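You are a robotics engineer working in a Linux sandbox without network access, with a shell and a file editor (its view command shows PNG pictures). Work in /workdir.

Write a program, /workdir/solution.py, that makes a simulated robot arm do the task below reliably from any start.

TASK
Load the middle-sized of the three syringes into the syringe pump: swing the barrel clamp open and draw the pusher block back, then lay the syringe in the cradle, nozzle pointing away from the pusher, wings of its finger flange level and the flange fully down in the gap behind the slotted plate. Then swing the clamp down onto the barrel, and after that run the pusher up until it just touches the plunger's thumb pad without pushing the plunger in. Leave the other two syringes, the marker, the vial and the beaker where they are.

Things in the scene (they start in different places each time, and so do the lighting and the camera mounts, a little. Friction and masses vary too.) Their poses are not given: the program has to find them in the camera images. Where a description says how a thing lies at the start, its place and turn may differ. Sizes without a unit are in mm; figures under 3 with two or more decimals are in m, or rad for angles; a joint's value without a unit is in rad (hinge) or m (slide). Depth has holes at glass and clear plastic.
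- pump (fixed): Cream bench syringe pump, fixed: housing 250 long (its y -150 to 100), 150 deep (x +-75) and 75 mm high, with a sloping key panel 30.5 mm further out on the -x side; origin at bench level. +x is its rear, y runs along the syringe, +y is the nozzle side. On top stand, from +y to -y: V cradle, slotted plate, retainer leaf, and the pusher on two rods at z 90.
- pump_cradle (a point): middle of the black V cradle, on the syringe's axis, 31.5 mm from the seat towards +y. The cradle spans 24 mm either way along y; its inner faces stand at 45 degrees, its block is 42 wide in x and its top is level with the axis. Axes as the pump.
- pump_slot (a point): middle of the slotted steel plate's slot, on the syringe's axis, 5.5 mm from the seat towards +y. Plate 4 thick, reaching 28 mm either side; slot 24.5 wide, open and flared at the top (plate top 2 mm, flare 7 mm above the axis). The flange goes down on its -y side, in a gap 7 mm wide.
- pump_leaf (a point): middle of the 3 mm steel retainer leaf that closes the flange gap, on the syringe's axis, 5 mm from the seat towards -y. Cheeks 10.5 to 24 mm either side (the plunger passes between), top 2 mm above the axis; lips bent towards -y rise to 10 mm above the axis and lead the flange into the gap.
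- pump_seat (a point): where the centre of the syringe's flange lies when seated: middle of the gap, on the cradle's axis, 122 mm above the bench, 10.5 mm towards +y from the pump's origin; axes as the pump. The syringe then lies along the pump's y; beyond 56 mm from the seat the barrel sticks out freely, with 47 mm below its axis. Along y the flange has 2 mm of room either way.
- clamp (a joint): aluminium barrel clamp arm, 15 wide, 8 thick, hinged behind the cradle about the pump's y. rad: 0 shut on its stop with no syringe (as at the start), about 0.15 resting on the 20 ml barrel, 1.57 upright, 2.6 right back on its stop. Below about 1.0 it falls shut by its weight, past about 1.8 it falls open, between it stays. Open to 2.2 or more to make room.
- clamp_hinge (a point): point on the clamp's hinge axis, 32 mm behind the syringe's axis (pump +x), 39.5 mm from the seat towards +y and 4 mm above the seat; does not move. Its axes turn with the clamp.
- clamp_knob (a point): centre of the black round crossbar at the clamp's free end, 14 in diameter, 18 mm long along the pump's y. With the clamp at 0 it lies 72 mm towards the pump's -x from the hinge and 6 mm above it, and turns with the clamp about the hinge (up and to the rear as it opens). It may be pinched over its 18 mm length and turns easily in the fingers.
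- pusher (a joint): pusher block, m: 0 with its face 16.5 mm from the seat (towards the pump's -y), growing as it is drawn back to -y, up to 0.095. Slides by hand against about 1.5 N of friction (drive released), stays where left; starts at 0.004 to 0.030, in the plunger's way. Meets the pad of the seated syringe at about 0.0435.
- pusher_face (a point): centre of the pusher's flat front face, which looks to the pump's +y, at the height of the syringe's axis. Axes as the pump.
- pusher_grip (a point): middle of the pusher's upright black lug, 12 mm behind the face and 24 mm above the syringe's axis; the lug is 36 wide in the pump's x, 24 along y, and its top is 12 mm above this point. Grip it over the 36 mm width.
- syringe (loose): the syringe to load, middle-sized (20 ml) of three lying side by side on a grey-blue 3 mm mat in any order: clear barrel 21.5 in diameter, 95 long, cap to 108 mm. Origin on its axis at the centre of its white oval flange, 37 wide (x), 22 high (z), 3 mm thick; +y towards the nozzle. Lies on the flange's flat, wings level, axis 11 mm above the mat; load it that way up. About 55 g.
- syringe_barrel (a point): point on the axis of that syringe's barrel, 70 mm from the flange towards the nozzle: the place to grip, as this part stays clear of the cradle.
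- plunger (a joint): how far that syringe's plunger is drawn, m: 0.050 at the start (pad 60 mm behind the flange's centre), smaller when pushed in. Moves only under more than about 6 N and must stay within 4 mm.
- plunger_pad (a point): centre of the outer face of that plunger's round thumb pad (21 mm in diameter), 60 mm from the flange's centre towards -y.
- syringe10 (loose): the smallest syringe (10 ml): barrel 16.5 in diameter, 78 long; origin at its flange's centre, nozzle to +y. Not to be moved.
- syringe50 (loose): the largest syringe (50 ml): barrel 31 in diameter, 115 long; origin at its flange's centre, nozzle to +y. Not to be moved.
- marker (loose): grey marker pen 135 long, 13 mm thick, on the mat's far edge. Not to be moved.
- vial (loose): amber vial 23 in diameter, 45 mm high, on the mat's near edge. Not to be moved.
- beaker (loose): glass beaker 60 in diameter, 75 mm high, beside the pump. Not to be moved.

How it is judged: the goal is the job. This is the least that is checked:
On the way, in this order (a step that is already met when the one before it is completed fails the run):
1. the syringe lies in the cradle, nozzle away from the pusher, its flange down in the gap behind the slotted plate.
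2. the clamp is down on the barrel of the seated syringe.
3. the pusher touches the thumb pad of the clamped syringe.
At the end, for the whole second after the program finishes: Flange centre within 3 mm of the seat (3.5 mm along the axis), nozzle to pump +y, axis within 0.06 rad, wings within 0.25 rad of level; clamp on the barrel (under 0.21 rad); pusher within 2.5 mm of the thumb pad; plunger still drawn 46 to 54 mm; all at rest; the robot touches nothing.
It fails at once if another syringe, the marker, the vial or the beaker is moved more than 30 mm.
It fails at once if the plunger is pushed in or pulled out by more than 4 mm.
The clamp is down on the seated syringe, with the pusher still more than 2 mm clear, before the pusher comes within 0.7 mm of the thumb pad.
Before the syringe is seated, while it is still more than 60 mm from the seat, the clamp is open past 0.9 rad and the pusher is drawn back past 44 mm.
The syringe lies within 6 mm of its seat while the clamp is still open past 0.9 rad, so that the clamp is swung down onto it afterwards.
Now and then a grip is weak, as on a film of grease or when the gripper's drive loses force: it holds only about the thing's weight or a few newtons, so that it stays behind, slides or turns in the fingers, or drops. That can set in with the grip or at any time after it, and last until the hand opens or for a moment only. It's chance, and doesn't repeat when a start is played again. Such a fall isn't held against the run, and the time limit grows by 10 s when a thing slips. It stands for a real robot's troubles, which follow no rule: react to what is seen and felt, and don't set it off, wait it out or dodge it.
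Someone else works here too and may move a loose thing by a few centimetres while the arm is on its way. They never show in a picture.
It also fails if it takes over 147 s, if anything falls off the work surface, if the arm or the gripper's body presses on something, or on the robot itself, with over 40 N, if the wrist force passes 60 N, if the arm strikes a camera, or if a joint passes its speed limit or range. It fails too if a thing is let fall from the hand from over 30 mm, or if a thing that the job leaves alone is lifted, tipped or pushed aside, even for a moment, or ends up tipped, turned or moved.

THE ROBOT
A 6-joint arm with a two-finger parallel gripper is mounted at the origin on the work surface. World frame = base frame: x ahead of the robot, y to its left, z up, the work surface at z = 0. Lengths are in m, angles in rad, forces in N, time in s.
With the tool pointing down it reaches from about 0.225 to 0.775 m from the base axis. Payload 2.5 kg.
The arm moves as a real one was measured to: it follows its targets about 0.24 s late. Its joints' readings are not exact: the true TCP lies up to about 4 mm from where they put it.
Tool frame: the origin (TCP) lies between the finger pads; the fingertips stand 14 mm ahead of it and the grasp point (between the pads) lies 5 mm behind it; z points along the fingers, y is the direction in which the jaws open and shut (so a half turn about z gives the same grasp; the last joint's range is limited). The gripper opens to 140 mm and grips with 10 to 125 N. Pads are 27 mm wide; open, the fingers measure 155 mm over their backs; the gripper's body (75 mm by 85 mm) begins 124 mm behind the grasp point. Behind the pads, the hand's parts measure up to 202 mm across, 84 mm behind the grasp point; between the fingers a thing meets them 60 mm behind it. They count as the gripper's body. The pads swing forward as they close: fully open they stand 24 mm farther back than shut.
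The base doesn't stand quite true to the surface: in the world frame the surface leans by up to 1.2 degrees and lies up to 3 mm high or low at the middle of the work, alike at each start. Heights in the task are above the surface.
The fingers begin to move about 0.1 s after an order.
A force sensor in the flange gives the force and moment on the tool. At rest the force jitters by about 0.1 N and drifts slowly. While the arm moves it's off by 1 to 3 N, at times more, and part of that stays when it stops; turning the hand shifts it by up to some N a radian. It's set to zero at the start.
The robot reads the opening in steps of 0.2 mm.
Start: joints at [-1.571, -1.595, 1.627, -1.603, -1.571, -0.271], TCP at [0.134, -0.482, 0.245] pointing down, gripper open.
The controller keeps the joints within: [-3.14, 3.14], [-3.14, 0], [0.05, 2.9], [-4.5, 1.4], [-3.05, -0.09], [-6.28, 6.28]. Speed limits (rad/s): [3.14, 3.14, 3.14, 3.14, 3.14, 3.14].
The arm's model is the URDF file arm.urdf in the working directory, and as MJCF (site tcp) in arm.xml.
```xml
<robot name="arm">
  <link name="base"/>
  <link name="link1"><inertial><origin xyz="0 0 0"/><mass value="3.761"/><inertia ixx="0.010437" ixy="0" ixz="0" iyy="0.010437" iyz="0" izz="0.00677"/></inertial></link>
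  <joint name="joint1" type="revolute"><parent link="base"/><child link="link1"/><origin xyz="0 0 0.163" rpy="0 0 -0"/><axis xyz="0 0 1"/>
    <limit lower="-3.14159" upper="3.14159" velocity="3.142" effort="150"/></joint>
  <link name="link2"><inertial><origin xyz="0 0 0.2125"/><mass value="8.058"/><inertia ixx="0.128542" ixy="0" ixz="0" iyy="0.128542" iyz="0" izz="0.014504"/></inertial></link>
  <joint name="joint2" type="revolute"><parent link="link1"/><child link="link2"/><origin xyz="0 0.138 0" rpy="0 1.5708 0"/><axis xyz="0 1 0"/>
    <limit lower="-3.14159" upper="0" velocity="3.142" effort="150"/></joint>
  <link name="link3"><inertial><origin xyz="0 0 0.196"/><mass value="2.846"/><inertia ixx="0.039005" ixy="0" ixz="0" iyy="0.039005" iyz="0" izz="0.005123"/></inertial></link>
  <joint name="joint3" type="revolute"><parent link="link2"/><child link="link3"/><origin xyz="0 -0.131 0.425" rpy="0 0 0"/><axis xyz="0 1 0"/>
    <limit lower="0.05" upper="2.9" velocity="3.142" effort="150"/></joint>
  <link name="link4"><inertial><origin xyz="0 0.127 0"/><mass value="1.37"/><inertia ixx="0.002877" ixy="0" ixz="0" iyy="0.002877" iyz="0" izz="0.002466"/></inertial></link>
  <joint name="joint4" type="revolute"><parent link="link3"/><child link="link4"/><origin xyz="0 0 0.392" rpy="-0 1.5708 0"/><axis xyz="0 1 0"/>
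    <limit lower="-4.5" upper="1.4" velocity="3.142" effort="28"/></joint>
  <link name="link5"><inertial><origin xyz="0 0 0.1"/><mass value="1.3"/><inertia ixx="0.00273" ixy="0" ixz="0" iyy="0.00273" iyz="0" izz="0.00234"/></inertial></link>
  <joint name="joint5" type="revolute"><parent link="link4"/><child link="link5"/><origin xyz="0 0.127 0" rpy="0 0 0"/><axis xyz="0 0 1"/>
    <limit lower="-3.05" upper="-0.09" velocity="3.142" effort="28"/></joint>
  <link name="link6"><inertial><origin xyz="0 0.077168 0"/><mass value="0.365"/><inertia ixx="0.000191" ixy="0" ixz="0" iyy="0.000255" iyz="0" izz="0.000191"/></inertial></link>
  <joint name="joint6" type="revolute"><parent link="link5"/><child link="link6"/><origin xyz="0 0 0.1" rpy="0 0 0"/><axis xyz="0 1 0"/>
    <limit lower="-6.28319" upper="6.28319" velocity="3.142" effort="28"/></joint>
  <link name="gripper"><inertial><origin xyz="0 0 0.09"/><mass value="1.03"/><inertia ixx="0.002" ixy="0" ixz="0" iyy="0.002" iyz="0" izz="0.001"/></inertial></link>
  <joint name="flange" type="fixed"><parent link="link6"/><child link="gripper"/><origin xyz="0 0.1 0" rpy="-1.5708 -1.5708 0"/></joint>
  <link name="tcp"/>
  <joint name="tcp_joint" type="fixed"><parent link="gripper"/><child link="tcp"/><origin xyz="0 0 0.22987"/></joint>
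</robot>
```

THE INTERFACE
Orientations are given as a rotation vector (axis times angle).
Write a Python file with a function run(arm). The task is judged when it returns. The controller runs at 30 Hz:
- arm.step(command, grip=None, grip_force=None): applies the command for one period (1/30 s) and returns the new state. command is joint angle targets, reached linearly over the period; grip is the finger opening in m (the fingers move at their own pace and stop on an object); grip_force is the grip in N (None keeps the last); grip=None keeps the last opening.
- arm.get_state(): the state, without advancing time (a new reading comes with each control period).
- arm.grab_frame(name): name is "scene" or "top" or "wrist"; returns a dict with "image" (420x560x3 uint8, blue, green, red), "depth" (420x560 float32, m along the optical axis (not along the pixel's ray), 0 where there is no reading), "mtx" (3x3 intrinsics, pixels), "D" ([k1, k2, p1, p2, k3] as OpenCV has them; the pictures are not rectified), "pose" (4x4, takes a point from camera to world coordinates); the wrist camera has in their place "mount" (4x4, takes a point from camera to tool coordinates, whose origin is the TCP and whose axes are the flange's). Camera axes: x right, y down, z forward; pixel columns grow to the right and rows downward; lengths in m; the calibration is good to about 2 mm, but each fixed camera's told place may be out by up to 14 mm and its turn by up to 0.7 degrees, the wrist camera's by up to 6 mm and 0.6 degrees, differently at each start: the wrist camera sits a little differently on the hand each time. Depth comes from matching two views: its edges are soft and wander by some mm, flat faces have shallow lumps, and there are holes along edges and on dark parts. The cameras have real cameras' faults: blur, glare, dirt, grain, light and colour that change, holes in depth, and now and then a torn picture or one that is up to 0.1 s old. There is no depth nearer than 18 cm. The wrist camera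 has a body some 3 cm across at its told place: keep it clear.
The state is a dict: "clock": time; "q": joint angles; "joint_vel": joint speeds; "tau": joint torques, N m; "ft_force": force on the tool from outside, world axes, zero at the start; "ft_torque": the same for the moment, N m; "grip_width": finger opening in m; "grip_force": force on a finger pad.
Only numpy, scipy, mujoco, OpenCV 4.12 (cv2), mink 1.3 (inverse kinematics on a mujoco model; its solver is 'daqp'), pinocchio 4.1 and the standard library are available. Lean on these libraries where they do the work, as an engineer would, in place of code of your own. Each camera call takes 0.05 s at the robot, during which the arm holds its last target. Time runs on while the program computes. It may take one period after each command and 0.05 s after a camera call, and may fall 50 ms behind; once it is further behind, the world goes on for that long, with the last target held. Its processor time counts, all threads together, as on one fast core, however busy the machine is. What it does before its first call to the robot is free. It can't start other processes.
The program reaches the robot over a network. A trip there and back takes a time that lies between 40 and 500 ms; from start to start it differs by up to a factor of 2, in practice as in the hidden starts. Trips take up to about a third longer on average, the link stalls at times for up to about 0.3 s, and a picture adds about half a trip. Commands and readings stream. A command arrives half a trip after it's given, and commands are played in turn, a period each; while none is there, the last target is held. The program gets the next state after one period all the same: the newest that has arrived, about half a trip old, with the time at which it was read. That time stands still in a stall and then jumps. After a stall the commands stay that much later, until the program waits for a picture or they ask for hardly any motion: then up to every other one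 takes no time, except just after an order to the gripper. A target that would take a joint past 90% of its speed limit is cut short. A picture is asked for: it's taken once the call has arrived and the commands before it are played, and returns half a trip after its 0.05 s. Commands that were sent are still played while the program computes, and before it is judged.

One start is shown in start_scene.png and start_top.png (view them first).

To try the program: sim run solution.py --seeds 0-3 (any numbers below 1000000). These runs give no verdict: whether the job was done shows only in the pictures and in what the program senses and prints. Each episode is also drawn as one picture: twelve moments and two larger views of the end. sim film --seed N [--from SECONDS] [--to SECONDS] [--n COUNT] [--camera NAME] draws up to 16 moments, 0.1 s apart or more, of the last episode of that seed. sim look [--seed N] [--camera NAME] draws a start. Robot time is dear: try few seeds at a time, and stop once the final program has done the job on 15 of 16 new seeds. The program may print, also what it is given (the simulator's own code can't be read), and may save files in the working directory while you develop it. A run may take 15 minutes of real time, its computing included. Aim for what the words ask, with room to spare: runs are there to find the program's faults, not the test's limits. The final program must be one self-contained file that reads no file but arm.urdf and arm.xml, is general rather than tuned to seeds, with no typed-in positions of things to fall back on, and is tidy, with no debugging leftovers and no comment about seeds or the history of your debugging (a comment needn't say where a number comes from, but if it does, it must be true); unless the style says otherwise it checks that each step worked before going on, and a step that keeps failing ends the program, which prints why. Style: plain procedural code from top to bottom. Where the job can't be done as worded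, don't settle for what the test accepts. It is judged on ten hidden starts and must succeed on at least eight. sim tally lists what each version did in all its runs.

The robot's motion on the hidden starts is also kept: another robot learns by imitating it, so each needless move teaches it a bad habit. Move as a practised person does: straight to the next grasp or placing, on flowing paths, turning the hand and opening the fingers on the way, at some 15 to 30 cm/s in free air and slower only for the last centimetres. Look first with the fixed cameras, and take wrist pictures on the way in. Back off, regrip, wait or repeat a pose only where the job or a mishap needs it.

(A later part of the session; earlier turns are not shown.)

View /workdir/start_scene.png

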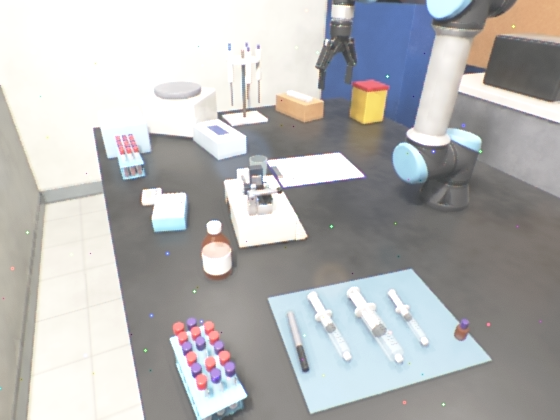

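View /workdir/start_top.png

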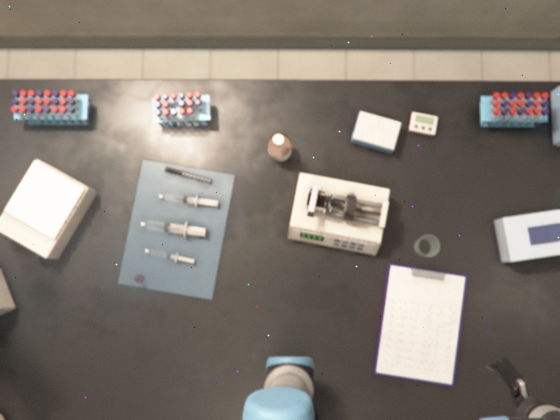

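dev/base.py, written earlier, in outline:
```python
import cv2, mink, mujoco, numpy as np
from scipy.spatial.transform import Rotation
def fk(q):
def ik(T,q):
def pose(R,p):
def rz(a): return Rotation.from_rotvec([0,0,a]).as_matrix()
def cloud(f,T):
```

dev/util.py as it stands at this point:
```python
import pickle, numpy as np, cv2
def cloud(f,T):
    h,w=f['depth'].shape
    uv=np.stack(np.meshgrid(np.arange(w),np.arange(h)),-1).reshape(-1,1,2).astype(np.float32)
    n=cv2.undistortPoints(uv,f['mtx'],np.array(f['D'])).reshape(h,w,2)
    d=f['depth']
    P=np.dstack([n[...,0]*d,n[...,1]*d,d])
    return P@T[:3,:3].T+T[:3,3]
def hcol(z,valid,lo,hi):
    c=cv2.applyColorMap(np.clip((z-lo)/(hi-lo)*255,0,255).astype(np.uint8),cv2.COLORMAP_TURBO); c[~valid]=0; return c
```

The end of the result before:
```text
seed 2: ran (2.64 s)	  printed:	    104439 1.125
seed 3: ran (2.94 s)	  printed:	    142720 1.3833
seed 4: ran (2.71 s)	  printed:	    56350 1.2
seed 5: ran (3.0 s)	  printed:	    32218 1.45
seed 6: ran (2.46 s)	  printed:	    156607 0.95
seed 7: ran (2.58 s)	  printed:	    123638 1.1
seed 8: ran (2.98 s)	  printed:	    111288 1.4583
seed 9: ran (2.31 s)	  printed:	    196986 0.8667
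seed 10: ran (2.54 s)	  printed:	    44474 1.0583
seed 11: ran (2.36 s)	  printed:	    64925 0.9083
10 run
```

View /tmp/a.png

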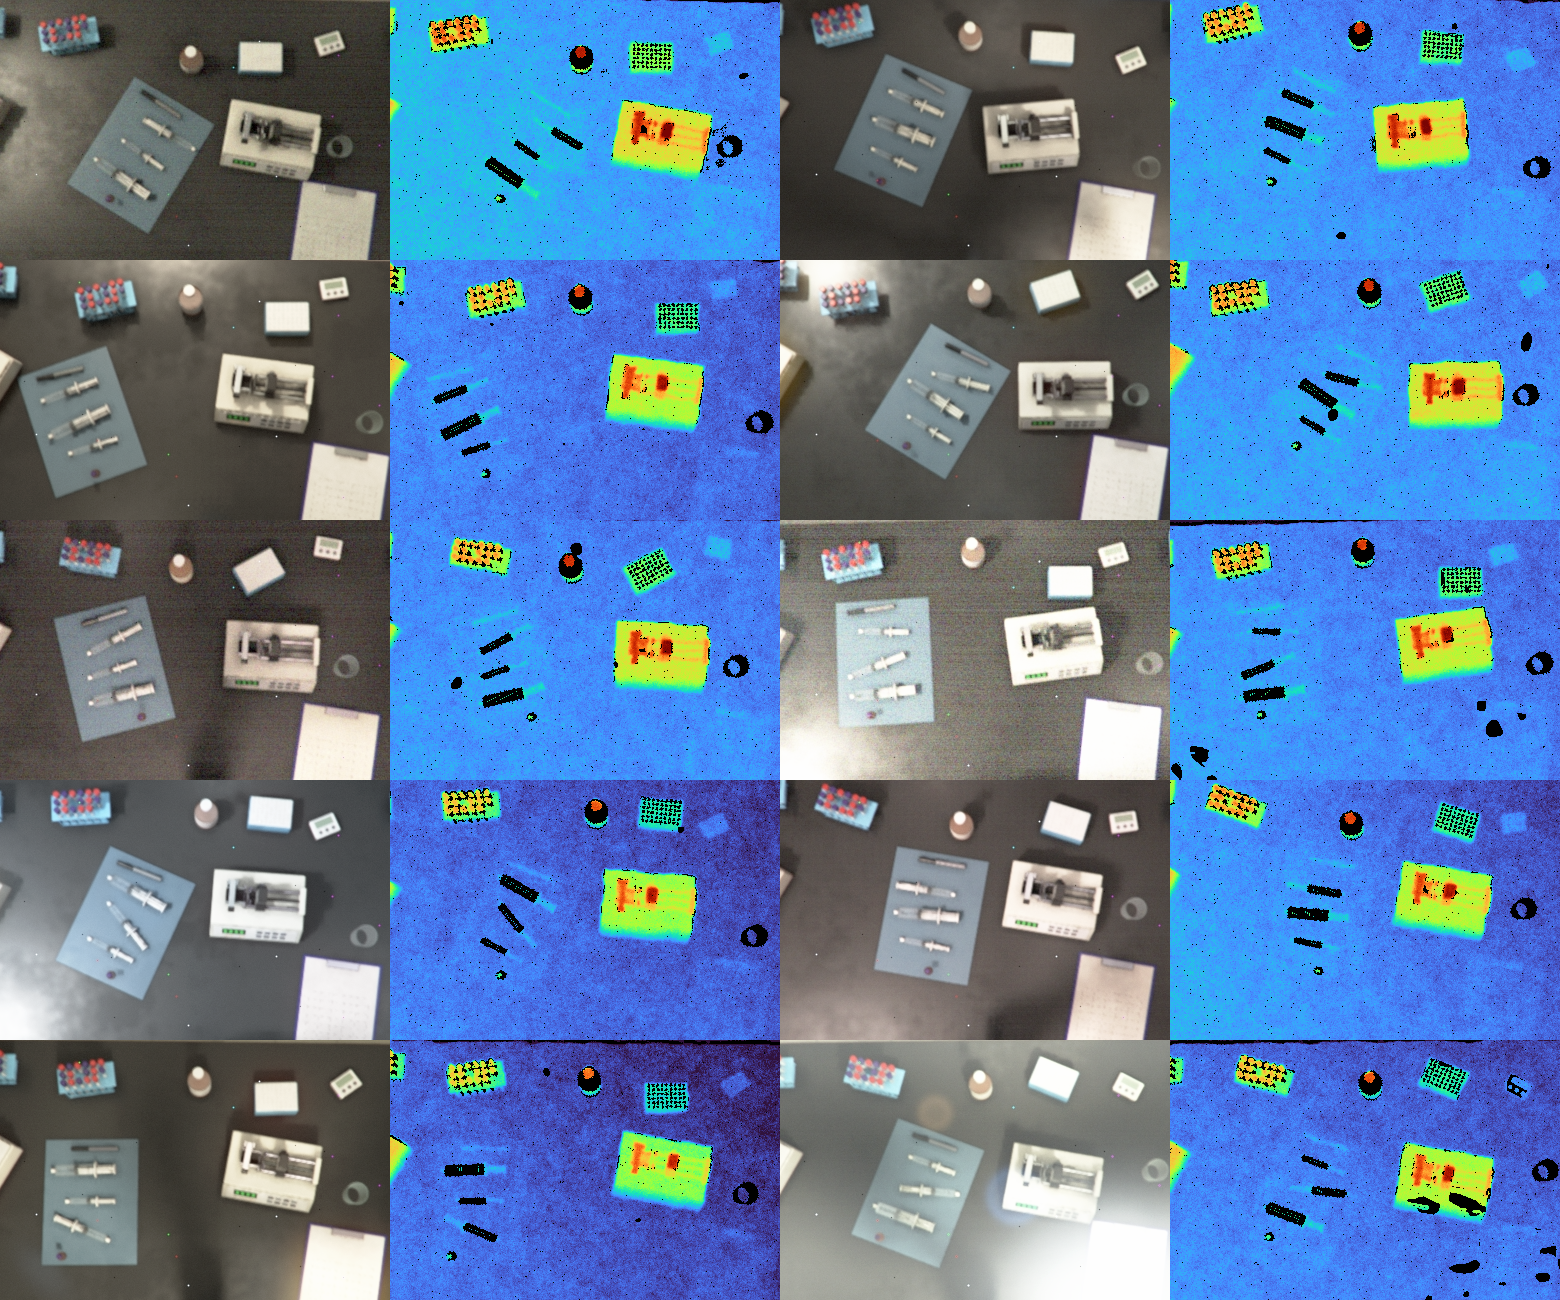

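```bash
cd /workdir/dev; cat > vis.py <<'E'
import cv2
import mink
import mujoco
import numpy as np
from scipy.ndimage import map_coordinates
from scipy.optimize import least_squares
from scipy.spatial.transform import Rotation

cv2.setNumThreads(1)

# Shapes are in mm, poses in m. The pump's frame has its origin at the seat.
MM = 0.001
SEAT_HEIGHT = 122
HINGE = np.array([32.0, 39.5, 4.0])
KNOB_FROM_HINGE = np.array([-72.0, 0.0, 6.0])


# ---------------------------------------------------------------- frames

def make_pose(position=(0, 0, 0), rotvec=(0, 0, 0)):
    pose = np.eye(4)
    pose[:3, :3] = Rotation.from_rotvec(rotvec).as_matrix()
    pose[:3, 3] = position
    return pose


def offset(x=0.0, y=0.0, z=0.0, yaw=0.0):
    """A shift in mm and a turn about z."""
    return make_pose(np.array([x, y, z]) * MM, (0, 0, yaw))


def local_mm(points, pose):
    """World points in the frame `pose`, in mm."""
    return (points - pose[:3, 3]) @ pose[:3, :3] / MM


# ---------------------------------------------------------------- shapes, as signed distances in mm

def corner(gaps):
    """Distance to a solid, from the distances to its sides along axes at right angles."""
    gaps = np.array(gaps)
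    return np.linalg.norm(np.maximum(gaps, 0), axis=0) + np.minimum(gaps.max(axis=0), 0)


def span(values, low, high):
    return np.maximum(low - values, values - high)


def box(x, y, z, x_range, y_range, z_range):
    return corner([span(x, *x_range), span(y, *y_range), span(z, *z_range)])


def rod(x, y, z, radius, y_range):
    return corner([np.hypot(x, z) - radius, span(y, *y_range)])


def tabulate(shape, low, high, step):
    """A fast stand-in for `shape` that interpolates in a grid."""
    axes = [np.arange(a, b, step, dtype=np.float32) for a, b in zip(low, high)]
    table = shape(*np.meshgrid(*axes, indexing="ij"))
    return lambda points: map_coordinates(table, (points - low).T / step, order=1, mode="nearest")


def pump_body_shape(x, y, z):
    side = np.abs(x)
    housing = box(x, y, z, (-106, 75), (-160.5, 89.5), (-122, -47))
    key_panel = -0.84 * (x + 72) + 0.54 * (z + 47)
    vee = (z + 15.2 - side) / np.sqrt(2)
    lip_along, lip_across = 0.79 * (z - 2) - 0.61 * (y + 5), 0.61 * (z - 2) + 0.79 * (y + 5)
    return np.min([
        np.maximum(housing, key_panel),
        box(side, y, z, (-35, 35), (-157, -144), (-47, -14)),                    # end block
        rod(side - 23, y, z + 32, 4.5, (-144, -6)),                              # guide rods
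        rod(x, y, z + 32, 3.5, (-144, -6)),                                      # lead screw
        np.maximum(box(x, y, z, (-21, 21), (7.5, 55.5), (-47, 0.5)), vee),       # cradle
        box(side, y, z, (12.25, 28), (3.5, 7.5), (-47, 2)),                      # slotted plate
        box(x, y, z, (-28, 28), (3.5, 7.5), (-47, -15.5)),
        box(side, y, z, (10.5, 24), (-6.5, -3.5), (-47, 2)),                     # leaf
        box(x, y, z, (-24, 24), (-6.5, -3.5), (-47, -16)),
        box(side, lip_across, lip_along, (10.5, 24), (-1.5, 1.5), (0, 9)),       # its lips
        box(x, np.abs(y - 39.5), z, (24.5, 40.5), (8.5, 14), (-47, 12)),         # hinge posts
    ], axis=0)


def clamp_shape(x, y, z):
    """The shut clamp, about its hinge."""
    return np.minimum(box(x, y, z, (-72, 6), (-7.5, 7.5), (2, 10)), rod(x + 72, y, z - 6, 7, (-9, 9)))


def pusher_shape(x, y, z):
    """The pusher at 0: lug and carriage."""
    return np.minimum(box(x, y, z, (-18, 18), (-40.5, -16.5), (-17, 36)),
                      box(x, y, z, (-34, 34), (-42.5, -16.5), (-44, -17)))


def syringe_shape(x, y, z):
    """What shows of the 20 ml syringe in depth; of the barrel that is only the printed scale."""
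    oval = (np.hypot(x / 18.5, z / 11) - 1) * 13
    return np.min([
        corner([oval, span(y, -1.5, 1.5)]),                                      # flange
        box(x, y, z, (-8.3, 8.3), (-58, 0), (-1.2, 1.2)),                        # plunger ribs
        box(x, y, z, (-1.2, 1.2), (-58, 0), (-8.3, 8.3)),
        rod(x, y, z, 10.5, (-60, -57)),                                          # thumb pad
        rod(x, y, z, 5.3, (97, 108)),                                            # cap
        box(x, y, np.abs(z), (-6, 6), (18, 78), (10.7, 10.9)),                   # scale
    ], axis=0)


pump_body_distance = tabulate(pump_body_shape, (-135, -200, -100), (115, 130, 50), 1.0)
shut_clamp_distance = tabulate(clamp_shape, (-100, -30, -25), (30, 30, 35), 0.5)
home_pusher_distance = tabulate(pusher_shape, (-55, -65, -60), (55, 5, 55), 0.5)
syringe_distance = tabulate(syringe_shape, (-40, -85, -35), (40, 130, 35), 0.5)


def clamp_distance(points, angle):
    return shut_clamp_distance((points - HINGE) @ Rotation.from_rotvec([0, angle, 0]).as_matrix())


def pusher_distance(points, travel):
    return home_pusher_distance(points + [0, travel, 0])


# ---------------------------------------------------------------- reading depth pictures

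RAYS = {}


def make_view(frame, camera):
    """A depth picture as world points. `points` leaves out holes and the soft edges' strays."""
    depth = frame["depth"]
    key = frame["mtx"].tobytes()
    if key not in RAYS:
        pixels = np.indices(depth.shape, np.float32)[::-1].reshape(2, -1).T[:, None].copy()
        flat = cv2.undistortPoints(pixels, frame["mtx"], np.array(frame["D"])).reshape(*depth.shape, 2)
        RAYS[key] = np.dstack([flat, np.ones_like(depth)])
    grid = (RAYS[key] * depth[..., None]) @ camera[:3, :3].T + camera[:3, 3]
    hole = depth <= 0
    nearest = cv2.erode(np.where(hole, 9, depth).astype(np.float32), np.ones((3, 3)))
    firm = ~hole & (depth - nearest < 0.02 * depth)
    return {"grid": grid, "hole": hole, "points": grid[firm], "camera": camera,
            "mtx": frame["mtx"], "D": np.array(frame["D"])}


def thin(points, most):
    return points[::len(points) // most + 1]


def bench_frame(view):
    """A frame in the bench's surface, near the world's origin and turned as the world."""
    points = thin(view["points"], 6000)
    design = np.c_[points[:, :2], np.ones(len(points))]
    plane = np.zeros(3)
    for tolerance in (0.03, 0.015, 0.008, 0.005):
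        near = np.abs(points[:, 2] - design @ plane) < tolerance
        plane = np.linalg.lstsq(design[near], points[near, 2], rcond=None)[0]
    return make_pose((0, 0, plane[2]), (plane[1], -plane[0], 0))


def make_templates(patches, cell, margin=9):
    """For each yaw, a two-layer stencil: +1 on the patches (layer, x range, y range), -1 around them."""
    reach = max(np.hypot(np.abs(xs).max(), np.abs(ys).max()) for _, xs, ys in patches) + margin
    ticks = np.arange(-(reach // cell), reach // cell + 1) * cell
    across, along = np.meshgrid(ticks, ticks)
    templates = []
    for yaw in np.radians(np.arange(0, 360, 5)):
        x, y = across * np.cos(yaw) + along * np.sin(yaw), along * np.cos(yaw) - across * np.sin(yaw)
        gaps = [corner([span(x, *xs), span(y, *ys)]) for _, xs, ys in patches]
        inside = np.zeros((*x.shape, 2))
        for (layer, _, _), gap in zip(patches, gaps):
            inside[..., layer] += np.clip(0.5 - gap / cell, 0, 1)
        inside = np.minimum(inside, 1)
        stencil = (2 * inside - 1) * (np.min(gaps, axis=0) < margin)[..., None]
        templates.append((yaw, (stencil / inside.sum()).astype(np.float32)))
    return templates


CELL = 3.0
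# Pump layers: deck height, taller. Syringe layers: hole in depth, solid at the axis's height.
PUMP_TEMPLATES = make_templates([(0, (-75, -25), (-160, 90)), (0, (25, 75), (-160, 90)),
                                 (0, (-25, 25), (-145, -65)), (0, (-25, 25), (55, 90)),
                                 (1, (-25, 25), (-55, 55))], 2 * CELL, 18)
SYRINGE_TEMPLATES = make_templates([(0, (-11, 11), (-22, 73)), (1, (-8, 8), (-84, -24)),
                                    (1, (-18, 18), (-26, -22)), (1, (-5, 5), (73, 84))], CELL)
SYRINGE_MIDDLE = 24


def plan_view(view, centre, reach, cell):
    """Resample a view onto the plane z = 0 of `centre`: heights in mm (NaN at holes) and the holes."""
    size = int(2 * reach / cell)
    to_camera = np.linalg.inv(view["camera"]) @ centre @ offset(-reach, -reach)
    homography = to_camera[:3, [0, 1, 3]] * [cell * MM, cell * MM, 1]
    maps = cv2.initUndistortRectifyMap(view["mtx"], view["D"], np.linalg.inv(homography), np.eye(3),
                                       (size, size), cv2.CV_32FC1)
    height = ((view["grid"] - centre[:3, 3]) @ centre[:3, 2] / MM).astype(np.float32)
    height[view["hole"]] = np.nan
    return (cv2.remap(height, *maps, cv2.INTER_NEAREST, borderValue=np.nan),
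            cv2.remap(view["hole"].astype(np.float32), *maps, cv2.INTER_LINEAR))


def best_matches(layers, templates, centre, reach, cell, count):
    """The `count` best (score, pose) of the templates on a plan view, in different places."""
    layers = np.dstack(layers).astype(np.float32)
    scores = np.array([cv2.matchTemplate(layers, stencil, cv2.TM_CCORR) for _, stencil in templates])
    best, half = scores.max(axis=0), len(templates[0][1]) // 2
    found = []
    for _ in range(count):
        _, score, _, (col, row) = cv2.minMaxLoc(best)
        yaw = templates[scores[:, row, col].argmax()][0]
        found.append((score, centre @ offset((col + half) * cell - reach, (row + half) * cell - reach, 0, yaw)))
        cv2.circle(best, (col, row), int(30 / cell), -1.0, -1)
    return found


def fit_shape(points, pose, distance, gates):
    """Move `pose` until the shape lies on the points, within ever narrower gates (mm)."""
    for gate in gates:
        local = local_mm(points, pose)
        local = thin(local[np.abs(distance(local)) < gate], 3000)
        if len(local) < 50:
            break
        def misfit(step):
            moved = (local - step[:3]) @ Rotation.from_rotvec(step[3:] / 100).as_matrix()
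            return np.r_[distance(moved), 0.05 * step]
        step = least_squares(misfit, np.full(6, 0.01), loss="cauchy", f_scale=gate / 3, max_nfev=8, ftol=1e-4).x
        pose = pose @ make_pose(step[:3] * MM, step[3:] / 100)
    return pose


def closeness(distances, width=1.0):
    """How many points lie on a surface, counted softly."""
    return np.exp(-0.5 * (distances / width) ** 2).sum()


def scan(points, distance, values):
    """The joint value at which a part lies on most points, and their number."""
    scores = np.array([closeness(distance(points, value)) for value in values])
    weights = np.maximum(scores - 0.9 * scores.max(), 0) + 1e-12
    return weights @ values / weights.sum(), scores.max()


def spot_pump(view):
    """The pump's rough pose in the top view, or None."""
    centre = bench_frame(view) @ offset(500, 0, 75)
    height, _ = plan_view(view, centre, 600, 2 * CELL)
    [(score, pose)] = best_matches([np.abs(height) < 22, (height > 22) & (height < 95)],
                                   PUMP_TEMPLATES, centre, 600, 2 * CELL, 1)
    return score, pose @ offset(z=SEAT_HEIGHT - 75)


def inside(local, x_range, y_range, z_range):
    low, high = np.array([x_range, y_range, z_range]).T
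    return ((local > low) & (local < high)).all(axis=1)


def measure_pump(view, pump, gates=(6, 3)):
    """Refine the pump's pose in a wrist view; also the clamp's angle and the pusher's travel (mm)."""
    local = local_mm(view["points"], pump)
    near = inside(local, (-130, 110), (-195, 125), (-95, 95))
    raised = local[:, 2] > -38
    points = np.vstack([thin(view["points"][near & raised], 6000), thin(view["points"][near & ~raised], 2500)])
    pump = fit_shape(points, pump, pump_body_distance, gates)
    local = local_mm(view["points"][near], pump)
    loose = local[(local[:, 2] > -20)]
    loose = loose[pump_body_distance(loose) > 2]
    angle, a_n = scan(thin(loose[np.abs(loose[:, 1] - HINGE[1]) < 11], 600), clamp_distance, np.arange(-0.06, 2.68, 0.01))
    pump = fit_shape(points, pump, lambda p: np.minimum(pump_body_distance(p), clamp_distance(p, angle)), (2.5,))
    local = local_mm(view["points"][near], pump)
    block = thin(local[inside(local, (-36, 36), (-140, -14), (-20, 40))], 2500)
    rough, _ = scan(thin(block,600), pusher_distance, np.arange(-2, 98, 1.0))
    travel, p_n = scan(block, pusher_distance, rough + np.arange(-4, 4, 0.2))
    return pump, angle, travel, a_n, p_n


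def spot_syringes(view, centre, reach, count):
    """Rough (score, pose) of what looks like the 20 ml syringe with its axis in the plane z = 0 of `centre`."""
    height, hole = plan_view(view, centre, reach, CELL)
    hole = cv2.morphologyEx(hole, cv2.MORPH_CLOSE, np.ones((3, 3)))
    matches = best_matches([hole, (height > -5) & (height < 16)], SYRINGE_TEMPLATES, centre, reach, CELL, count)
    return [(score, pose @ offset(y=-SYRINGE_MIDDLE)) for score, pose in matches]
E
cat > t1.py <<'E'
import time; t=time.time()
from vis import *
print('load',time.time()-t)
from base import fk
import pickle,glob
def fmt(T): return f"{(T[:3,3]*1e3).round(1)} {np.degrees(Rotation.from_matrix(T[:3,:3]).as_rotvec()).round(2)}"
for n in sorted(glob.glob('data/t_*.pkl'))+glob.glob('data/c1*'):
    f=pickle.load(open(n,'rb'))['top']; t=time.time(); v=make_view(f,f['pose']); s,P=spot_pump(v); t1=time.time()
    r=spot_syringes(v,bench_frame(v)@offset(500,0,14),600,4); t2=time.time()
    print(n,round(s,2),fmt(P),'|',[round(a,2) for a,b in r],fmt(r[0][1]),round(t1-t,2),round(t2-t1,2))
for tg in (85293,75451):
    o=pickle.load(open(f'data/c1_{tg}.pkl','rb')); fits=pickle.load(open(f'data/fit_{tg}.pkl','rb'))
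    f=o['top']; s,W=spot_pump(make_view(f,f['pose'])); g=(25,12,6,3)
    for (f,s),(C,p) in zip(o['frames'][1:7],fits):
        Tc=fk(s['q'])@f['mount']; t=time.time(); v=make_view(f,Tc); t1=time.time(); W,a,pp,an,pn=measure_pump(v,W,g); g=(12,6,3)
        print(fmt(np.linalg.inv(Tc@C)@W),round(a,3),round(pp,2),round(p*1e3,2),int(an),int(pn),round(t1-t,3),round(time.time()-t1,3))
E
OMP_NUM_THREADS=1 OPENBLAS_NUM_THREADS=1 python3 t1.py
```

```text
load 8.297855138778687
data/t_104439.pkl 0.63 [ 572.7 -145.7  130.1] [  0.79   0.43 -10.  ] | [0.57, 0.42, 0.38, 0.34] [584.1 128.6  26. ] [  0.75  -0.96 150.  ] 0.23 1.24
data/t_111288.pkl 0.64 [ 567.2 -103.2  125.2] [0.59 0.55 5.  ] | [0.56, 0.44, 0.4, 0.32] [637.  164.1  19.1] [  0.44   0.69 -25.  ] 0.19 1.46
data/t_123638.pkl 0.62 [ 590.1 -103.4  116.8] [  0.67   0.1  -10.  ] | [0.57, 0.49, 0.37, 0.36] [573.2 392.1  14.7] [ 0.68 -0.11 25.  ] 0.24 1.31
data/t_142720.pkl 0.67 [ 555.4 -162.5  127.2] [0.23 0.68 0.  ] | [0.58, 0.49, 0.41, 0.33] [571.9  69.8  20. ] [  0.14   0.71 -15.  ] 0.19 1.36
data/t_156607.pkl 0.64 [ 573.  -150.7  124.5] [ 0.3   0.51 -5.  ] | [0.64, 0.42, 0.39, 0.33] [617.1 237.1  18.3] [ 0.45  0.4  30.  ] 0.24 1.41
data/t_196986.pkl 0.64 [ 608.9 -145.4  122.4] [0.69 0.42 5.  ] | [0.6, 0.41, 0.39, 0.35] [565.3 301.3  19.9] [ 0.74  0.33 20.  ] 0.24 1.33
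data/t_32218.pkl 0.64 [ 591.4 -109.5  111.6] [  0.66   0.74 -10.  ] | [0.64, 0.47, 0.42, 0.32] [511.8 212.4   8.6] [  0.38   0.95 -50.  ] 0.2 1.27
data/t_44474.pkl 0.61 [ 597.5 -146.6  117.4] [  1.19   0.87 -10.  ] | [0.55, 0.44, 0.34, 0.32] [609.3 203.4  16.8] [  1.29  -1.76 169.99] 0.19 1.24
data/t_56350.pkl 0.57 [ 585.5 -127.8  105.9] [  0.82   0.78 -10.  ] | [0.57, 0.44, 0.4, 0.31] [417.3 399.5   8.2] [  1.22  -0.99 154.99] 0.19 1.2
data/t_64925.pkl 0.6 [ 543.8 -133.3  116. ] [  0.57   0.95 -10.  ] | [0.53, 0.49, 0.38, 0.37] [505.3 209.8  12.5] [  1.41  -0.94 174.99] 0.19 1.26
data/c1_85293.pkl 0.6 [ 591.4 -151.7  127.1] [  0.73   0.79 -15.  ] | [0.64, 0.44, 0.44, 0.29] [600.1 254.7  24.9] [  -1.      1.31 -174.99] 0.21 1.36
data/c1_75451.pkl 0.65 [561.8 -74.5 115.2] [ 1.29  0.77 10.  ] | [0.59, 0.44, 0.35, 0.33] [545.2 275.7  14.9] [  1.38  -1.92 179.98] 0.25 1.38
[ 5.1 -1.  -0. ] [ 0.03  0.07 -2.6 ] -0.006 19.79 20.45 273 1072 0.025 0.205
[-0.5 -1.3  0.1] [ 0.04  0.06 -0.14] -0.006 19.66 19.88 446 1143 0.009 0.199
[-0.2  0.2 -0. ] [0.01 0.06 0.04] -0.019 20.19 20.46 229 1725 0.007 0.135
[-0.1 -0.1  0.1] [0.02 0.14 0.15] -0.005 19.89 19.78 448 1923 0.007 0.133
[ 0.1 -1.1 -0. ] [0.03 0.13 0.02] -0.006 19.74 20.22 444 1037 0.007 0.149
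[ 0.2 -1.   0.1] [ 0.02  0.01 -0.09] -0.004 19.63 20.34 368 1679 0.007 0.128
[ 0.7 11.8  0. ] [ 0.06  0.16 -0.31] -0.0 19.44 7.32 151 1126 0.008 0.148
[-0.2 11.6  0.1] [-0.01  0.07 -0.02] -0.001 19.54 7.16 252 1141 0.007 0.14
[ 0.1 10.   0.3] [0.18 0.04 0.41] 0.089 18.2 8.87 130 1594 0.007 0.129
[0.7 1.3 0.1] [0.04 0.05 0.25] -0.003 8.61 7.15 368 1964 0.007 0.148
[1.1 2.1 0.1] [ 0.1   0.1  -0.11] -0.001 10.01 7.06 414 2072 0.007 0.208
[ 0.8 -0.2  0. ] [0.06 0.13 0.02] -0.003 7.54 7.31 378 1713 0.008 0.138
```

```bash
cd /workdir/dev; cat > t2.py <<'E'
from vis import *
from util import hcol
import pickle,glob
rows=[]
for n in sorted(glob.glob('data/t_*.pkl'))[:8]:
    f=pickle.load(open(n,'rb'))['top']; v=make_view(f,f['pose'])
    r=spot_syringes(v,bench_frame(v)@offset(500,0,14),600,3)
    row=[]
    for s,P in r:
        h,ho=plan_view(v,P@offset(y=24,yaw=np.pi/2),120,.5); im=hcol(np.nan_to_num(h),~np.isnan(h),-15,20)[170:310].copy()
        for x in (-84,-24,71): cv2.line(im,(240+2*x,0),(240+2*x,140),(255,255,255))
        for y in (-11,11): cv2.line(im,(0,70+2*y),(480,70+2*y),(255,255,255))
        row.append(im)
    rows.append(np.hstack(row))
cv2.imwrite('/tmp/a.png',np.vstack(rows))
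E
python3 t2.py
```

View /tmp/a.png

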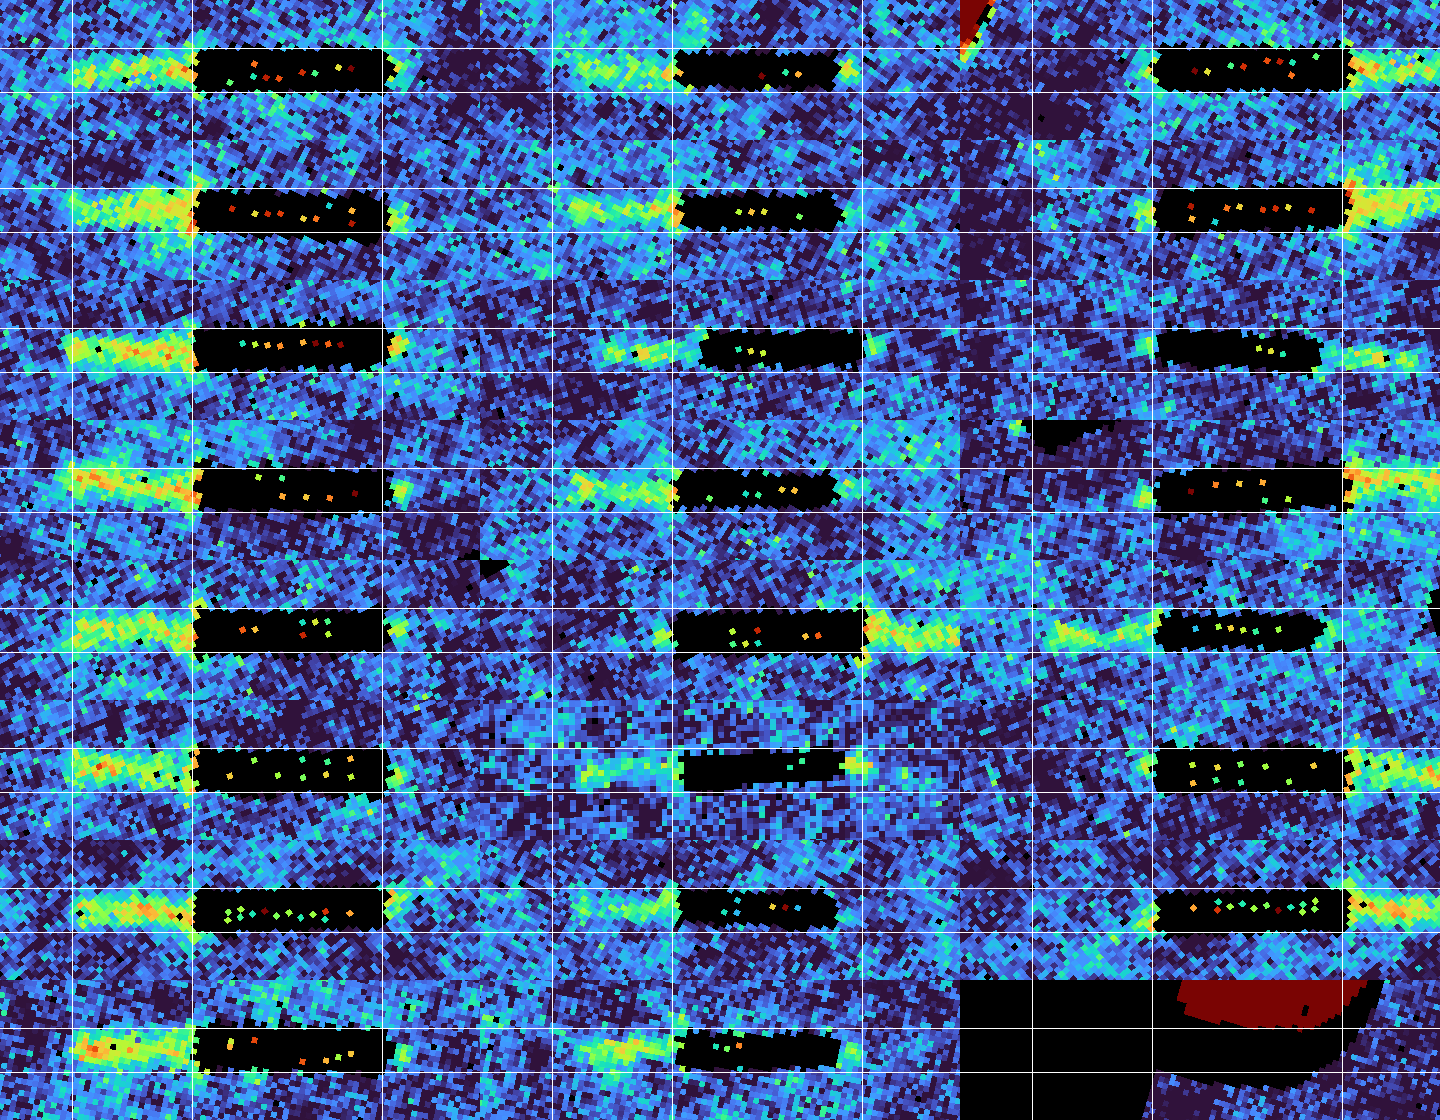

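```bash
cd /workdir/dev; python3 - <<'E'
s=open('vis.py').read()
s=s.replace('''return lambda points: map_coordinates(table, (points - low).T / step, order=1, mode="nearest")''','''return lambda points: map_coordinates(table, (points - low).T / step, float, order=1, mode="nearest")''')
a=s.index('def make_templates'); b=s.index('def plan_view')
s=s[:a]+'''def make_stencils(patches, cell, reach, margin):
    """For each of YAWS a two-layer stencil: +1 on the patches (layer, x range, y range), -1 around them."""
    ticks = np.arange(-(reach // cell), reach // cell + 1) * cell
    across, along = np.meshgrid(ticks, ticks)
    stencils = []
    for yaw in YAWS:
        x, y = across * np.cos(yaw) + along * np.sin(yaw), along * np.cos(yaw) - across * np.sin(yaw)
        gaps = [corner([span(x, *xs), span(y, *ys)]) for _, xs, ys in patches]
        cover = np.zeros((2, *x.shape))
        for (layer, _, _), gap in zip(patches, gaps):
            cover[layer] = np.minimum(cover[layer] + np.clip(0.5 - gap / cell, 0, 1), 1)
        stencils.append((2 * cover - 1) * (np.min(gaps, axis=0) < margin) / cover.sum())
    return np.array(stencils, np.float32)


def syringe_stencils(diameter, length, plunger):
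    """Layer 0 is the hole that a clear barrel leaves in depth, layer 1 the plunger and the cap."""
    radius, end = diameter / 2, length / 2
    return make_stencils([(0, (-radius - 1.2, radius + 1.2), (-end, end + 2)),
                          (1, (-0.8 * radius, 0.8 * radius), (-end - plunger, -end)),
                          (1, (-5, 5), (end + 2, end + 13))], CELL, 126, 8)


CELL = 3.0
YAWS = np.radians(np.arange(0, 360, 4))
# Layer 0 is the housing's deck, layer 1 what stands on it.
PUMP_STENCILS = make_stencils([(0, (-75, -25), (-160, 90)), (0, (25, 75), (-160, 90)),
                               (0, (-25, 25), (-145, -65)), (0, (-25, 25), (55, 90)),
                               (1, (-25, 25), (-55, 55))], 2 * CELL, 198, 18)
SYRINGE_STENCILS = syringe_stencils(21.5, 95, 60)
OTHER_SYRINGE_STENCILS = np.vstack([syringe_stencils(16.5, 78, 50), syringe_stencils(31, 115, 65)])


'''+s[b:]
a=s.index('def best_matches'); b=s.index('def fit_shape')
s=s[:a]+'''def match(layers, stencils, cells):
    """With the stencils centred on each of `cells` (row, column): the best score and which stencil has it."""
    size = stencils.shape[-1]
    padded = np.pad(np.array(layers, np.float32), [(0, 0), (size // 2, size // 2), (size // 2, size // 2)])
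    windows = np.lib.stride_tricks.sliding_window_view(padded, (2, size, size))[0, cells[:, 0], cells[:, 1]]
    scores = np.tensordot(windows, stencils, axes=([1, 2, 3], [1, 2, 3]))
    return scores.max(axis=1), scores.argmax(axis=1)


'''+s[b:]
s=s.replace('''np.full(6, 0.01), loss="cauchy", f_scale=gate / 3, max_nfev=8, ftol=1e-4).x''','''np.zeros(6), loss="cauchy", f_scale=gate / 3, x_scale=gate,
                             max_nfev=12, ftol=1e-4).x''')
a=s.index('def spot_pump'); b=s.index('def inside')
s=s[:a]+'''def spot_pump(view, centre, reach):
    """The pump's rough pose within `reach` mm of a frame on the bench, or None."""
    deck, cell = centre @ offset(z=75), 2 * CELL
    height, _ = plan_view(view, deck, reach, cell)
    layers = [np.abs(height) < 22, (height > 22) & (height < 95)]
    cells = np.argwhere(cv2.dilate(np.uint8(layers[1]), np.ones((5, 5))))
    if not len(cells):
        return None
    scores, turns = match(layers, PUMP_STENCILS, cells)
    best = scores.argmax()
    y, x = cells[best] * cell - reach
    return scores[best], centre @ offset(x, y, SEAT_HEIGHT, YAWS[turns[best]])


'''+s[b:]
a=s.index('def spot_syringes')
s=s[:a]+'''def spot_syringes(view, centre, reach):
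    """Rough poses, likeliest first, of what looks like the 20 ml syringe with its axis in `centre`'s plane."""
    height, hole = plan_view(view, centre, reach, CELL)
    hole = cv2.morphologyEx(hole, cv2.MORPH_CLOSE, np.ones((3, 3)))
    solid = cv2.medianBlur(np.uint8((height > -5) & (height < 16)), 3)
    barrel_wide = (cv2.blur(hole, (4, 4)) > 0.85) & (cv2.blur(hole, (17, 17)) < 0.8)
    cells = np.argwhere(barrel_wide)
    if not len(cells):
        return []
    scores, turns = match([hole, solid], SYRINGE_STENCILS, cells)
    rivals, _ = match([hole, solid], OTHER_SYRINGE_STENCILS, cells)
    found = []
    while scores.max() > 0.25:
        best = scores.argmax()
        around = np.linalg.norm(cells - cells[best], axis=1) * CELL < 25
        y, x = cells[best] * CELL - reach
        found.append((scores[best],rivals[around].max(), centre @ offset(x, y, 0, YAWS[turns[best]]) @ offset(y=-95 / 2)))
        scores[around] = 0
    return found
'''
open('vis.py','w').write(s)
E
cat > t1.py <<'E'
import time; t=time.time()
from vis import *
print('load',time.time()-t)
from base import fk
import pickle,glob
def fmt(T): return f"{(T[:3,3]*1e3).round(1)} {np.degrees(Rotation.from_matrix(T[:3,:3]).as_rotvec()).round(2)}"
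for n in sorted(glob.glob('data/t_*.pkl'))+glob.glob('data/c1*'):
    f=pickle.load(open(n,'rb'))['top']; t=time.time(); v=make_view(f,f['pose']); B=bench_frame(v); s,P=spot_pump(v,B@offset(450),600); t1=time.time()
    r=spot_syringes(v,B@offset(450,0,14),600); t2=time.time()
    print(n,round(s,2),fmt(P),'|',[(round(float(a),2),round(float(c),2)) for a,c,b in r],fmt(r[0][2]),round(t1-t,2),round(t2-t1,2))
for tg in (85293,75451):
    o=pickle.load(open(f'data/c1_{tg}.pkl','rb')); fits=pickle.load(open(f'data/fit_{tg}.pkl','rb'))
    f=o['top']; v=make_view(f,f['pose']); s,W=spot_pump(v,bench_frame(v)@offset(450),600)
    for i,((f,s),(C,p)) in enumerate(zip(o['frames'][1:7],fits)):
        Tc=fk(s['q'])@f['mount']; t=time.time(); v=make_view(f,Tc)
        if i==0: sc,W=spot_pump(v,W@offset(z=-122),220); print(sc)
        t1=time.time(); W,a,pp,an,pn=measure_pump(v,W,(15,6,3))
        print(fmt(np.linalg.inv(Tc@C)@W),round(a,3),round(pp,2),round(p*1e3,2),int(an),int(pn),round(t1-t,3),round(time.time()-t1,3))
    for f,s in o['frames'][7:]:
        t=time.time(); v=make_view(f,fk(s['q'])@f['mount']); r=spot_syringes(v,bench_frame(v)@offset(550,250,12),200); t1=time.time()
        print([(round(float(a),2),round(float(c),2)) for a,c,b in r],round(t1-t,2))
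        for a,c,S in r:
            L=local_mm(v['points'],S); pts=v['points'][inside(L,(-30,30),(-80,125),(-5,25))]
            S2=fit_shape(pts,S,syringe_distance,(8,4,2.5)); d=syringe_distance(local_mm(pts,S2))
            print('   ',fmt(S2),len(pts),np.mean(abs(d)<1.5).round(2))
E
OMP_NUM_THREADS=1 OPENBLAS_NUM_THREADS=1 python3 t1.py
```

```text
load 6.936039209365845
data/t_104439.pkl 0.64 [ 576.7 -145.7  130.1] [  0.79   0.44 -12.  ] | [(0.72, 0.53), (0.51, 0.66), (0.42, 0.8), (0.38, 0.36), (0.32, 0.28), (0.31, 0.31), (0.3, 0.8), (0.3, 0.53), (0.29, 0.29), (0.29, 0.3), (0.28, 0.36), (0.28, 0.28), (0.28, 0.45), (0.27, 0.31), (0.26, 0.24), (0.25, 0.36)] [583.3 127.1  26. ] [  0.76  -0.94 148.  ] 0.06 0.13
data/t_111288.pkl 0.65 [ 565.2 -103.2  125.2] [0.59 0.56 4.  ] | [(0.66, 0.53), (0.56, 0.69), (0.36, 0.32), (0.35, 0.77), (0.3, 0.28), (0.28, 0.53), (0.28, 0.27), (0.28, 0.28), (0.27, 0.32), (0.27, 0.29), (0.27, 0.69), (0.26, 0.27), (0.26, 0.77), (0.25, 0.25)] [637.8 166.5  19.1] [  0.44   0.69 -24.  ] 0.04 0.12
data/t_123638.pkl 0.62 [ 588.1 -103.4  116.8] [ 0.68  0.09 -8.  ] | [(0.73, 0.58), (0.53, 0.68), (0.4, 0.78), (0.39, 0.68), (0.38, 0.36), (0.33, 0.37), (0.29, 0.58), (0.29, 0.78), (0.27, 0.28), (0.27, 0.28), (0.26, 0.3), (0.26, 0.27)] [574.3 391.4  14.7] [ 0.68 -0.1  24.  ] 0.04 0.14
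data/t_142720.pkl 0.68 [ 553.4 -162.5  127.2] [0.23 0.68 0.  ] | [(0.7, 0.57), (0.53, 0.64), (0.4, 0.43), (0.34, 0.76), (0.3, 0.28), (0.29, 0.76), (0.29, 0.29), (0.29, 0.57), (0.28, 0.28), (0.28, 0.43), (0.27, 0.29), (0.27, 0.38), (0.26, 0.49), (0.26, 0.64), (0.25, 0.25)] [575.3  70.5  19.9] [  0.16   0.7  -12.  ] 0.04 0.14
data/t_156607.pkl 0.63 [ 577.  -150.7  124.5] [ 0.29  0.52 -8.  ] | [(0.69, 0.54), (0.55, 0.65), (0.39, 0.41), (0.39, 0.82), (0.35, 0.36), (0.3, 0.31), (0.29, 0.82), (0.29, 0.65), (0.29, 0.54), (0.29, 0.28), (0.28, 0.36), (0.26, 0.48), (0.25, 0.41)] [616.3 238.6  18.3] [ 0.46  0.4  32.  ] 0.04 0.13
data/t_196986.pkl 0.63 [ 606.9 -145.4  122.4] [0.68 0.43 4.  ] | [(0.75, 0.56), (0.46, 0.61), (0.36, 0.34), (0.35, 0.75), (0.35, 0.56), (0.34, 0.3), (0.33, 0.36), (0.33, 0.3), (0.3, 0.28), (0.29, 0.28), (0.28, 0.75), (0.27, 0.48), (0.26, 0.34), (0.26, 0.28), (0.26, 0.61), (0.26, 0.27), (0.25, 0.26)] [565.4 300.2  19.9] [ 0.74  0.33 20.  ] 0.04 0.17
data/t_32218.pkl 0.64 [ 589.4 -109.5  111.7] [ 0.68  0.73 -8.  ] | [(0.76, 0.5), (0.52, 0.66), (0.39, 0.8), (0.37, 0.37), (0.31, 0.8), (0.3, 0.28), (0.3, 0.45), (0.3, 0.31), (0.29, 0.37), (0.28, 0.29), (0.28, 0.37), (0.27, 0.5), (0.27, 0.27), (0.26, 0.33), (0.26, 0.29), (0.25, 0.28)] [511.7 213.6   8.6] [  0.37   0.96 -52.  ] 0.04 0.13
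data/t_44474.pkl 0.6 [ 595.5 -146.6  117.4] [ 1.2   0.85 -8.  ] | [(0.68, 0.56), (0.5, 0.62), (0.42, 0.8), (0.4, 0.42), (0.35, 0.36), (0.3, 0.42), (0.3, 0.31), (0.28, 0.8), (0.27, 0.31), (0.27, 0.56), (0.27, 0.3)] [606.8 202.8  16.9] [  1.27  -1.8  171.99] 0.04 0.12
data/t_56350.pkl 0.59 [ 589.5 -127.8  105.9] [  0.81   0.8  -12.  ] | [(0.67, 0.56), (0.49, 0.63), (0.38, 0.76), (0.37, 0.36), (0.3, 0.33), (0.3, 0.56), (0.29, 0.63), (0.28, 0.76), (0.28, 0.29), (0.26, 0.29), (0.26, 0.27), (0.25, 0.35)] [415.4 401.4   8.2] [  1.21  -1.07 159.99] 0.04 0.12
data/t_64925.pkl 0.61 [ 541.8 -133.3  116. ] [  0.56   0.96 -12.  ] | [(0.73, 0.57), (0.54, 0.67), (0.42, 0.37), (0.41, 0.77), (0.36, 0.47), (0.36, 0.35), (0.35, 0.38), (0.32, 0.48), (0.32, 0.57), (0.3, 0.67), (0.29, 0.43), (0.29, 0.3), (0.28, 0.37), (0.28, 0.28), (0.28, 0.36), (0.28, 0.37), (0.27, 0.36), (0.27, 0.77), (0.27, 0.3), (0.27, 0.38), (0.26, 0.28), (0.26, 0.31), (0.26, 0.3), (0.25, 0.39)] [507.8 208.9  12.5] [  1.41  -0.88 171.99] 0.04 0.26
data/c1_85293.pkl 0.62 [ 589.4 -151.7  127.1] [  0.72   0.8  -16.  ] | [(0.72, 0.55), (0.53, 0.69), (0.38, 0.82), (0.35, 0.33), (0.34, 0.36), (0.31, 0.3), (0.29, 0.55), (0.28, 0.36), (0.28, 0.3), (0.28, 0.82), (0.28, 0.25), (0.28, 0.31), (0.27, 0.33), (0.27, 0.3), (0.27, 0.49), (0.26, 0.26), (0.26, 0.26)] [599.5 253.9  24.8] [  -0.95    1.31 -171.99] 0.04 0.13
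data/c1_75451.pkl 0.66 [559.8 -80.5 115.1] [1.28 0.79 8.  ] | [(0.66, 0.48), (0.58, 0.71), (0.37, 0.79), (0.35, 0.34), (0.33, 0.35), (0.29, 0.79), (0.28, 0.29), (0.27, 0.48), (0.27, 0.71), (0.27, 0.28), (0.27, 0.28), (0.26, 0.25), (0.25, 0.28), (0.25, 0.35)] [546.2 275.2  14.9] [  1.38  -1.92 179.98] 0.03 0.11
0.5315957
[-0.4 -1.  -0. ] [0.   0.03 0.04] -0.004 19.85 20.45 337 1132 0.038 0.095
[-0.4 -1.3  0. ] [ 0.03 -0.01 -0.14] -0.003 19.64 19.88 447 1150 0.007 0.086
[-0.2  0.2 -0. ] [0.01 0.03 0.04] -0.021 20.2 20.46 226 1726 0.008 0.085
[-0.1 -0.1  0.1] [0.02 0.13 0.15] -0.005 19.89 19.78 448 1923 0.008 0.095
[ 0.1 -1.  -0. ] [0.04 0.17 0.06] -0.004 19.78 20.22 450 1037 0.007 0.089
[ 0.2 -1.   0.1] [ 0.05  0.08 -0.06] -0.007 19.61 20.34 370 1675 0.007 0.093
[(0.69, 0.49), (0.6, 0.78), (0.4, 0.75), (0.31, 0.49), (0.3, 0.78), (0.3, 0.29), (0.28, 0.35)] 0.1
    [589.3 255.2  20.1] [  -0.39    1.63 -173.68] 815 0.89
    [668.6 212.   15.7] [-3.19 16.3   2.54] 693 0.8
    [496.9 195.9  27. ] [ 2.3  -0.97  8.36] 1245 0.7
    [603.1 131.6   7.6] [10.71 -0.21  6.72] 260 0.31
    [670.2 196.   16.1] [0.31 0.75 3.16] 693 0.67
    [362.3 448.2  22.3] [  0.18  -1.26 176.  ] 0 nan
    [570.1 449.4  22. ] [  0.29  -1.16 164.  ] 21 0.05
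[(0.61, 0.46), (0.56, 0.7), (0.35, 0.72), (0.32, 0.46), (0.3, 0.37), (0.27, 0.34)] 0.08
    [588.7 254.7  20.1] [   0.89    1.69 -173.71] 1701 0.96
    [669.3 210.1  16.1] [-2.78 -6.05  3.38] 1528 0.86
    [496.4 195.2  27.5] [2.47 0.11 8.56] 2314 0.72
    [605.2 131.6   8.5] [ 10.22 -12.62   6.32] 456 0.42
    [377.7 444.7  21.4] [   0.29    0.52 -132.  ] 0 nan
    [700.1 448.6  21.7] [  0.24  -0.52 120.  ] 0 nan
0.51042557
[ 0.7 -0.5  0. ] [ 0.08  0.15 -0.32] -0.004 7.12 7.32 312 1126 0.024 0.098
[-0.1 -0.6  0.1] [ 0.04  0.07 -0.04] -0.003 7.36 7.16 367 1139 0.007 0.088
[ 0.7 -0.7  0.2] [0.15 0.06 0.1 ] -0.004 7.51 8.87 298 1592 0.007 0.086
[0.8 0.2 0.1] [0.06 0.06 0.18] -0.002 7.49 7.15 404 1966 0.007 0.102
[ 1.  -0.3  0.1] [ 0.03  0.06 -0.04] -0.0 7.61 7.06 472 2070 0.007 0.095
[ 0.8 -0.3  0. ] [ 0.04  0.07 -0.02] -0.003 7.53 7.31 372 1714 0.007 0.087
[(0.76, 0.55), (0.58, 0.79), (0.41, 0.68), (0.31, 0.55), (0.29, 0.42), (0.25, 0.79)] 0.08
    [559.7 258.8  19. ] [  0.74  -2.38 178.88] 932 0.92
    [380.6 230.2  17. ] [ -2.01  -4.88 -13.37] 674 0.8
    [466.5 235.   27. ] [  1.62  -0.48 -15.71] 1144 0.74
    [558.7 236.   16.7] [  3.85  -6.49 178.58] 823 0.49
    [585.4 448.5  20. ] [  1.09  -1.04 159.99] 21 0.19
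    [376.8 214.4  16.7] [  0.62  -0.36 -12.3 ] 674 0.62
[(0.7, 0.51), (0.54, 0.77), (0.46, 0.68), (0.31, 0.47), (0.3, 0.51), (0.3, 0.38), (0.28, 0.34)] 0.09
    [559.7 258.1  19. ] [ -0.88  -1.84 178.85] 1896 0.97
    [380.4 229.6  17.1] [ -1.72  -0.2  -13.49] 1486 0.85
    [467.8 238.5  27.3] [  1.68   0.05 -15.84] 2697 0.73
    [559.9 275.5  19.2] [ -1.56  -2.   178.41] 1713 0.66
    [558.6 133.9   6.7] [10.06 -5.74 -1.13] 509 0.46
    [389.2 447.1  22.3] [  -0.75    0.92 -136.  ] 0 nan
    [721.3 451.7  17.6] [1.12e+00 2.00e-02 1.20e+02] 0 nan
numpy/_core/fromnumeric.py:3860: RuntimeWarning: Mean of empty slice.
  return _methods._mean(a, axis=axis, dtype=dtype,
numpy/_core/_methods.py:144: RuntimeWarning: invalid value encountered in scalar divide
  ret = ret.dtype.type(ret / rcount)
```

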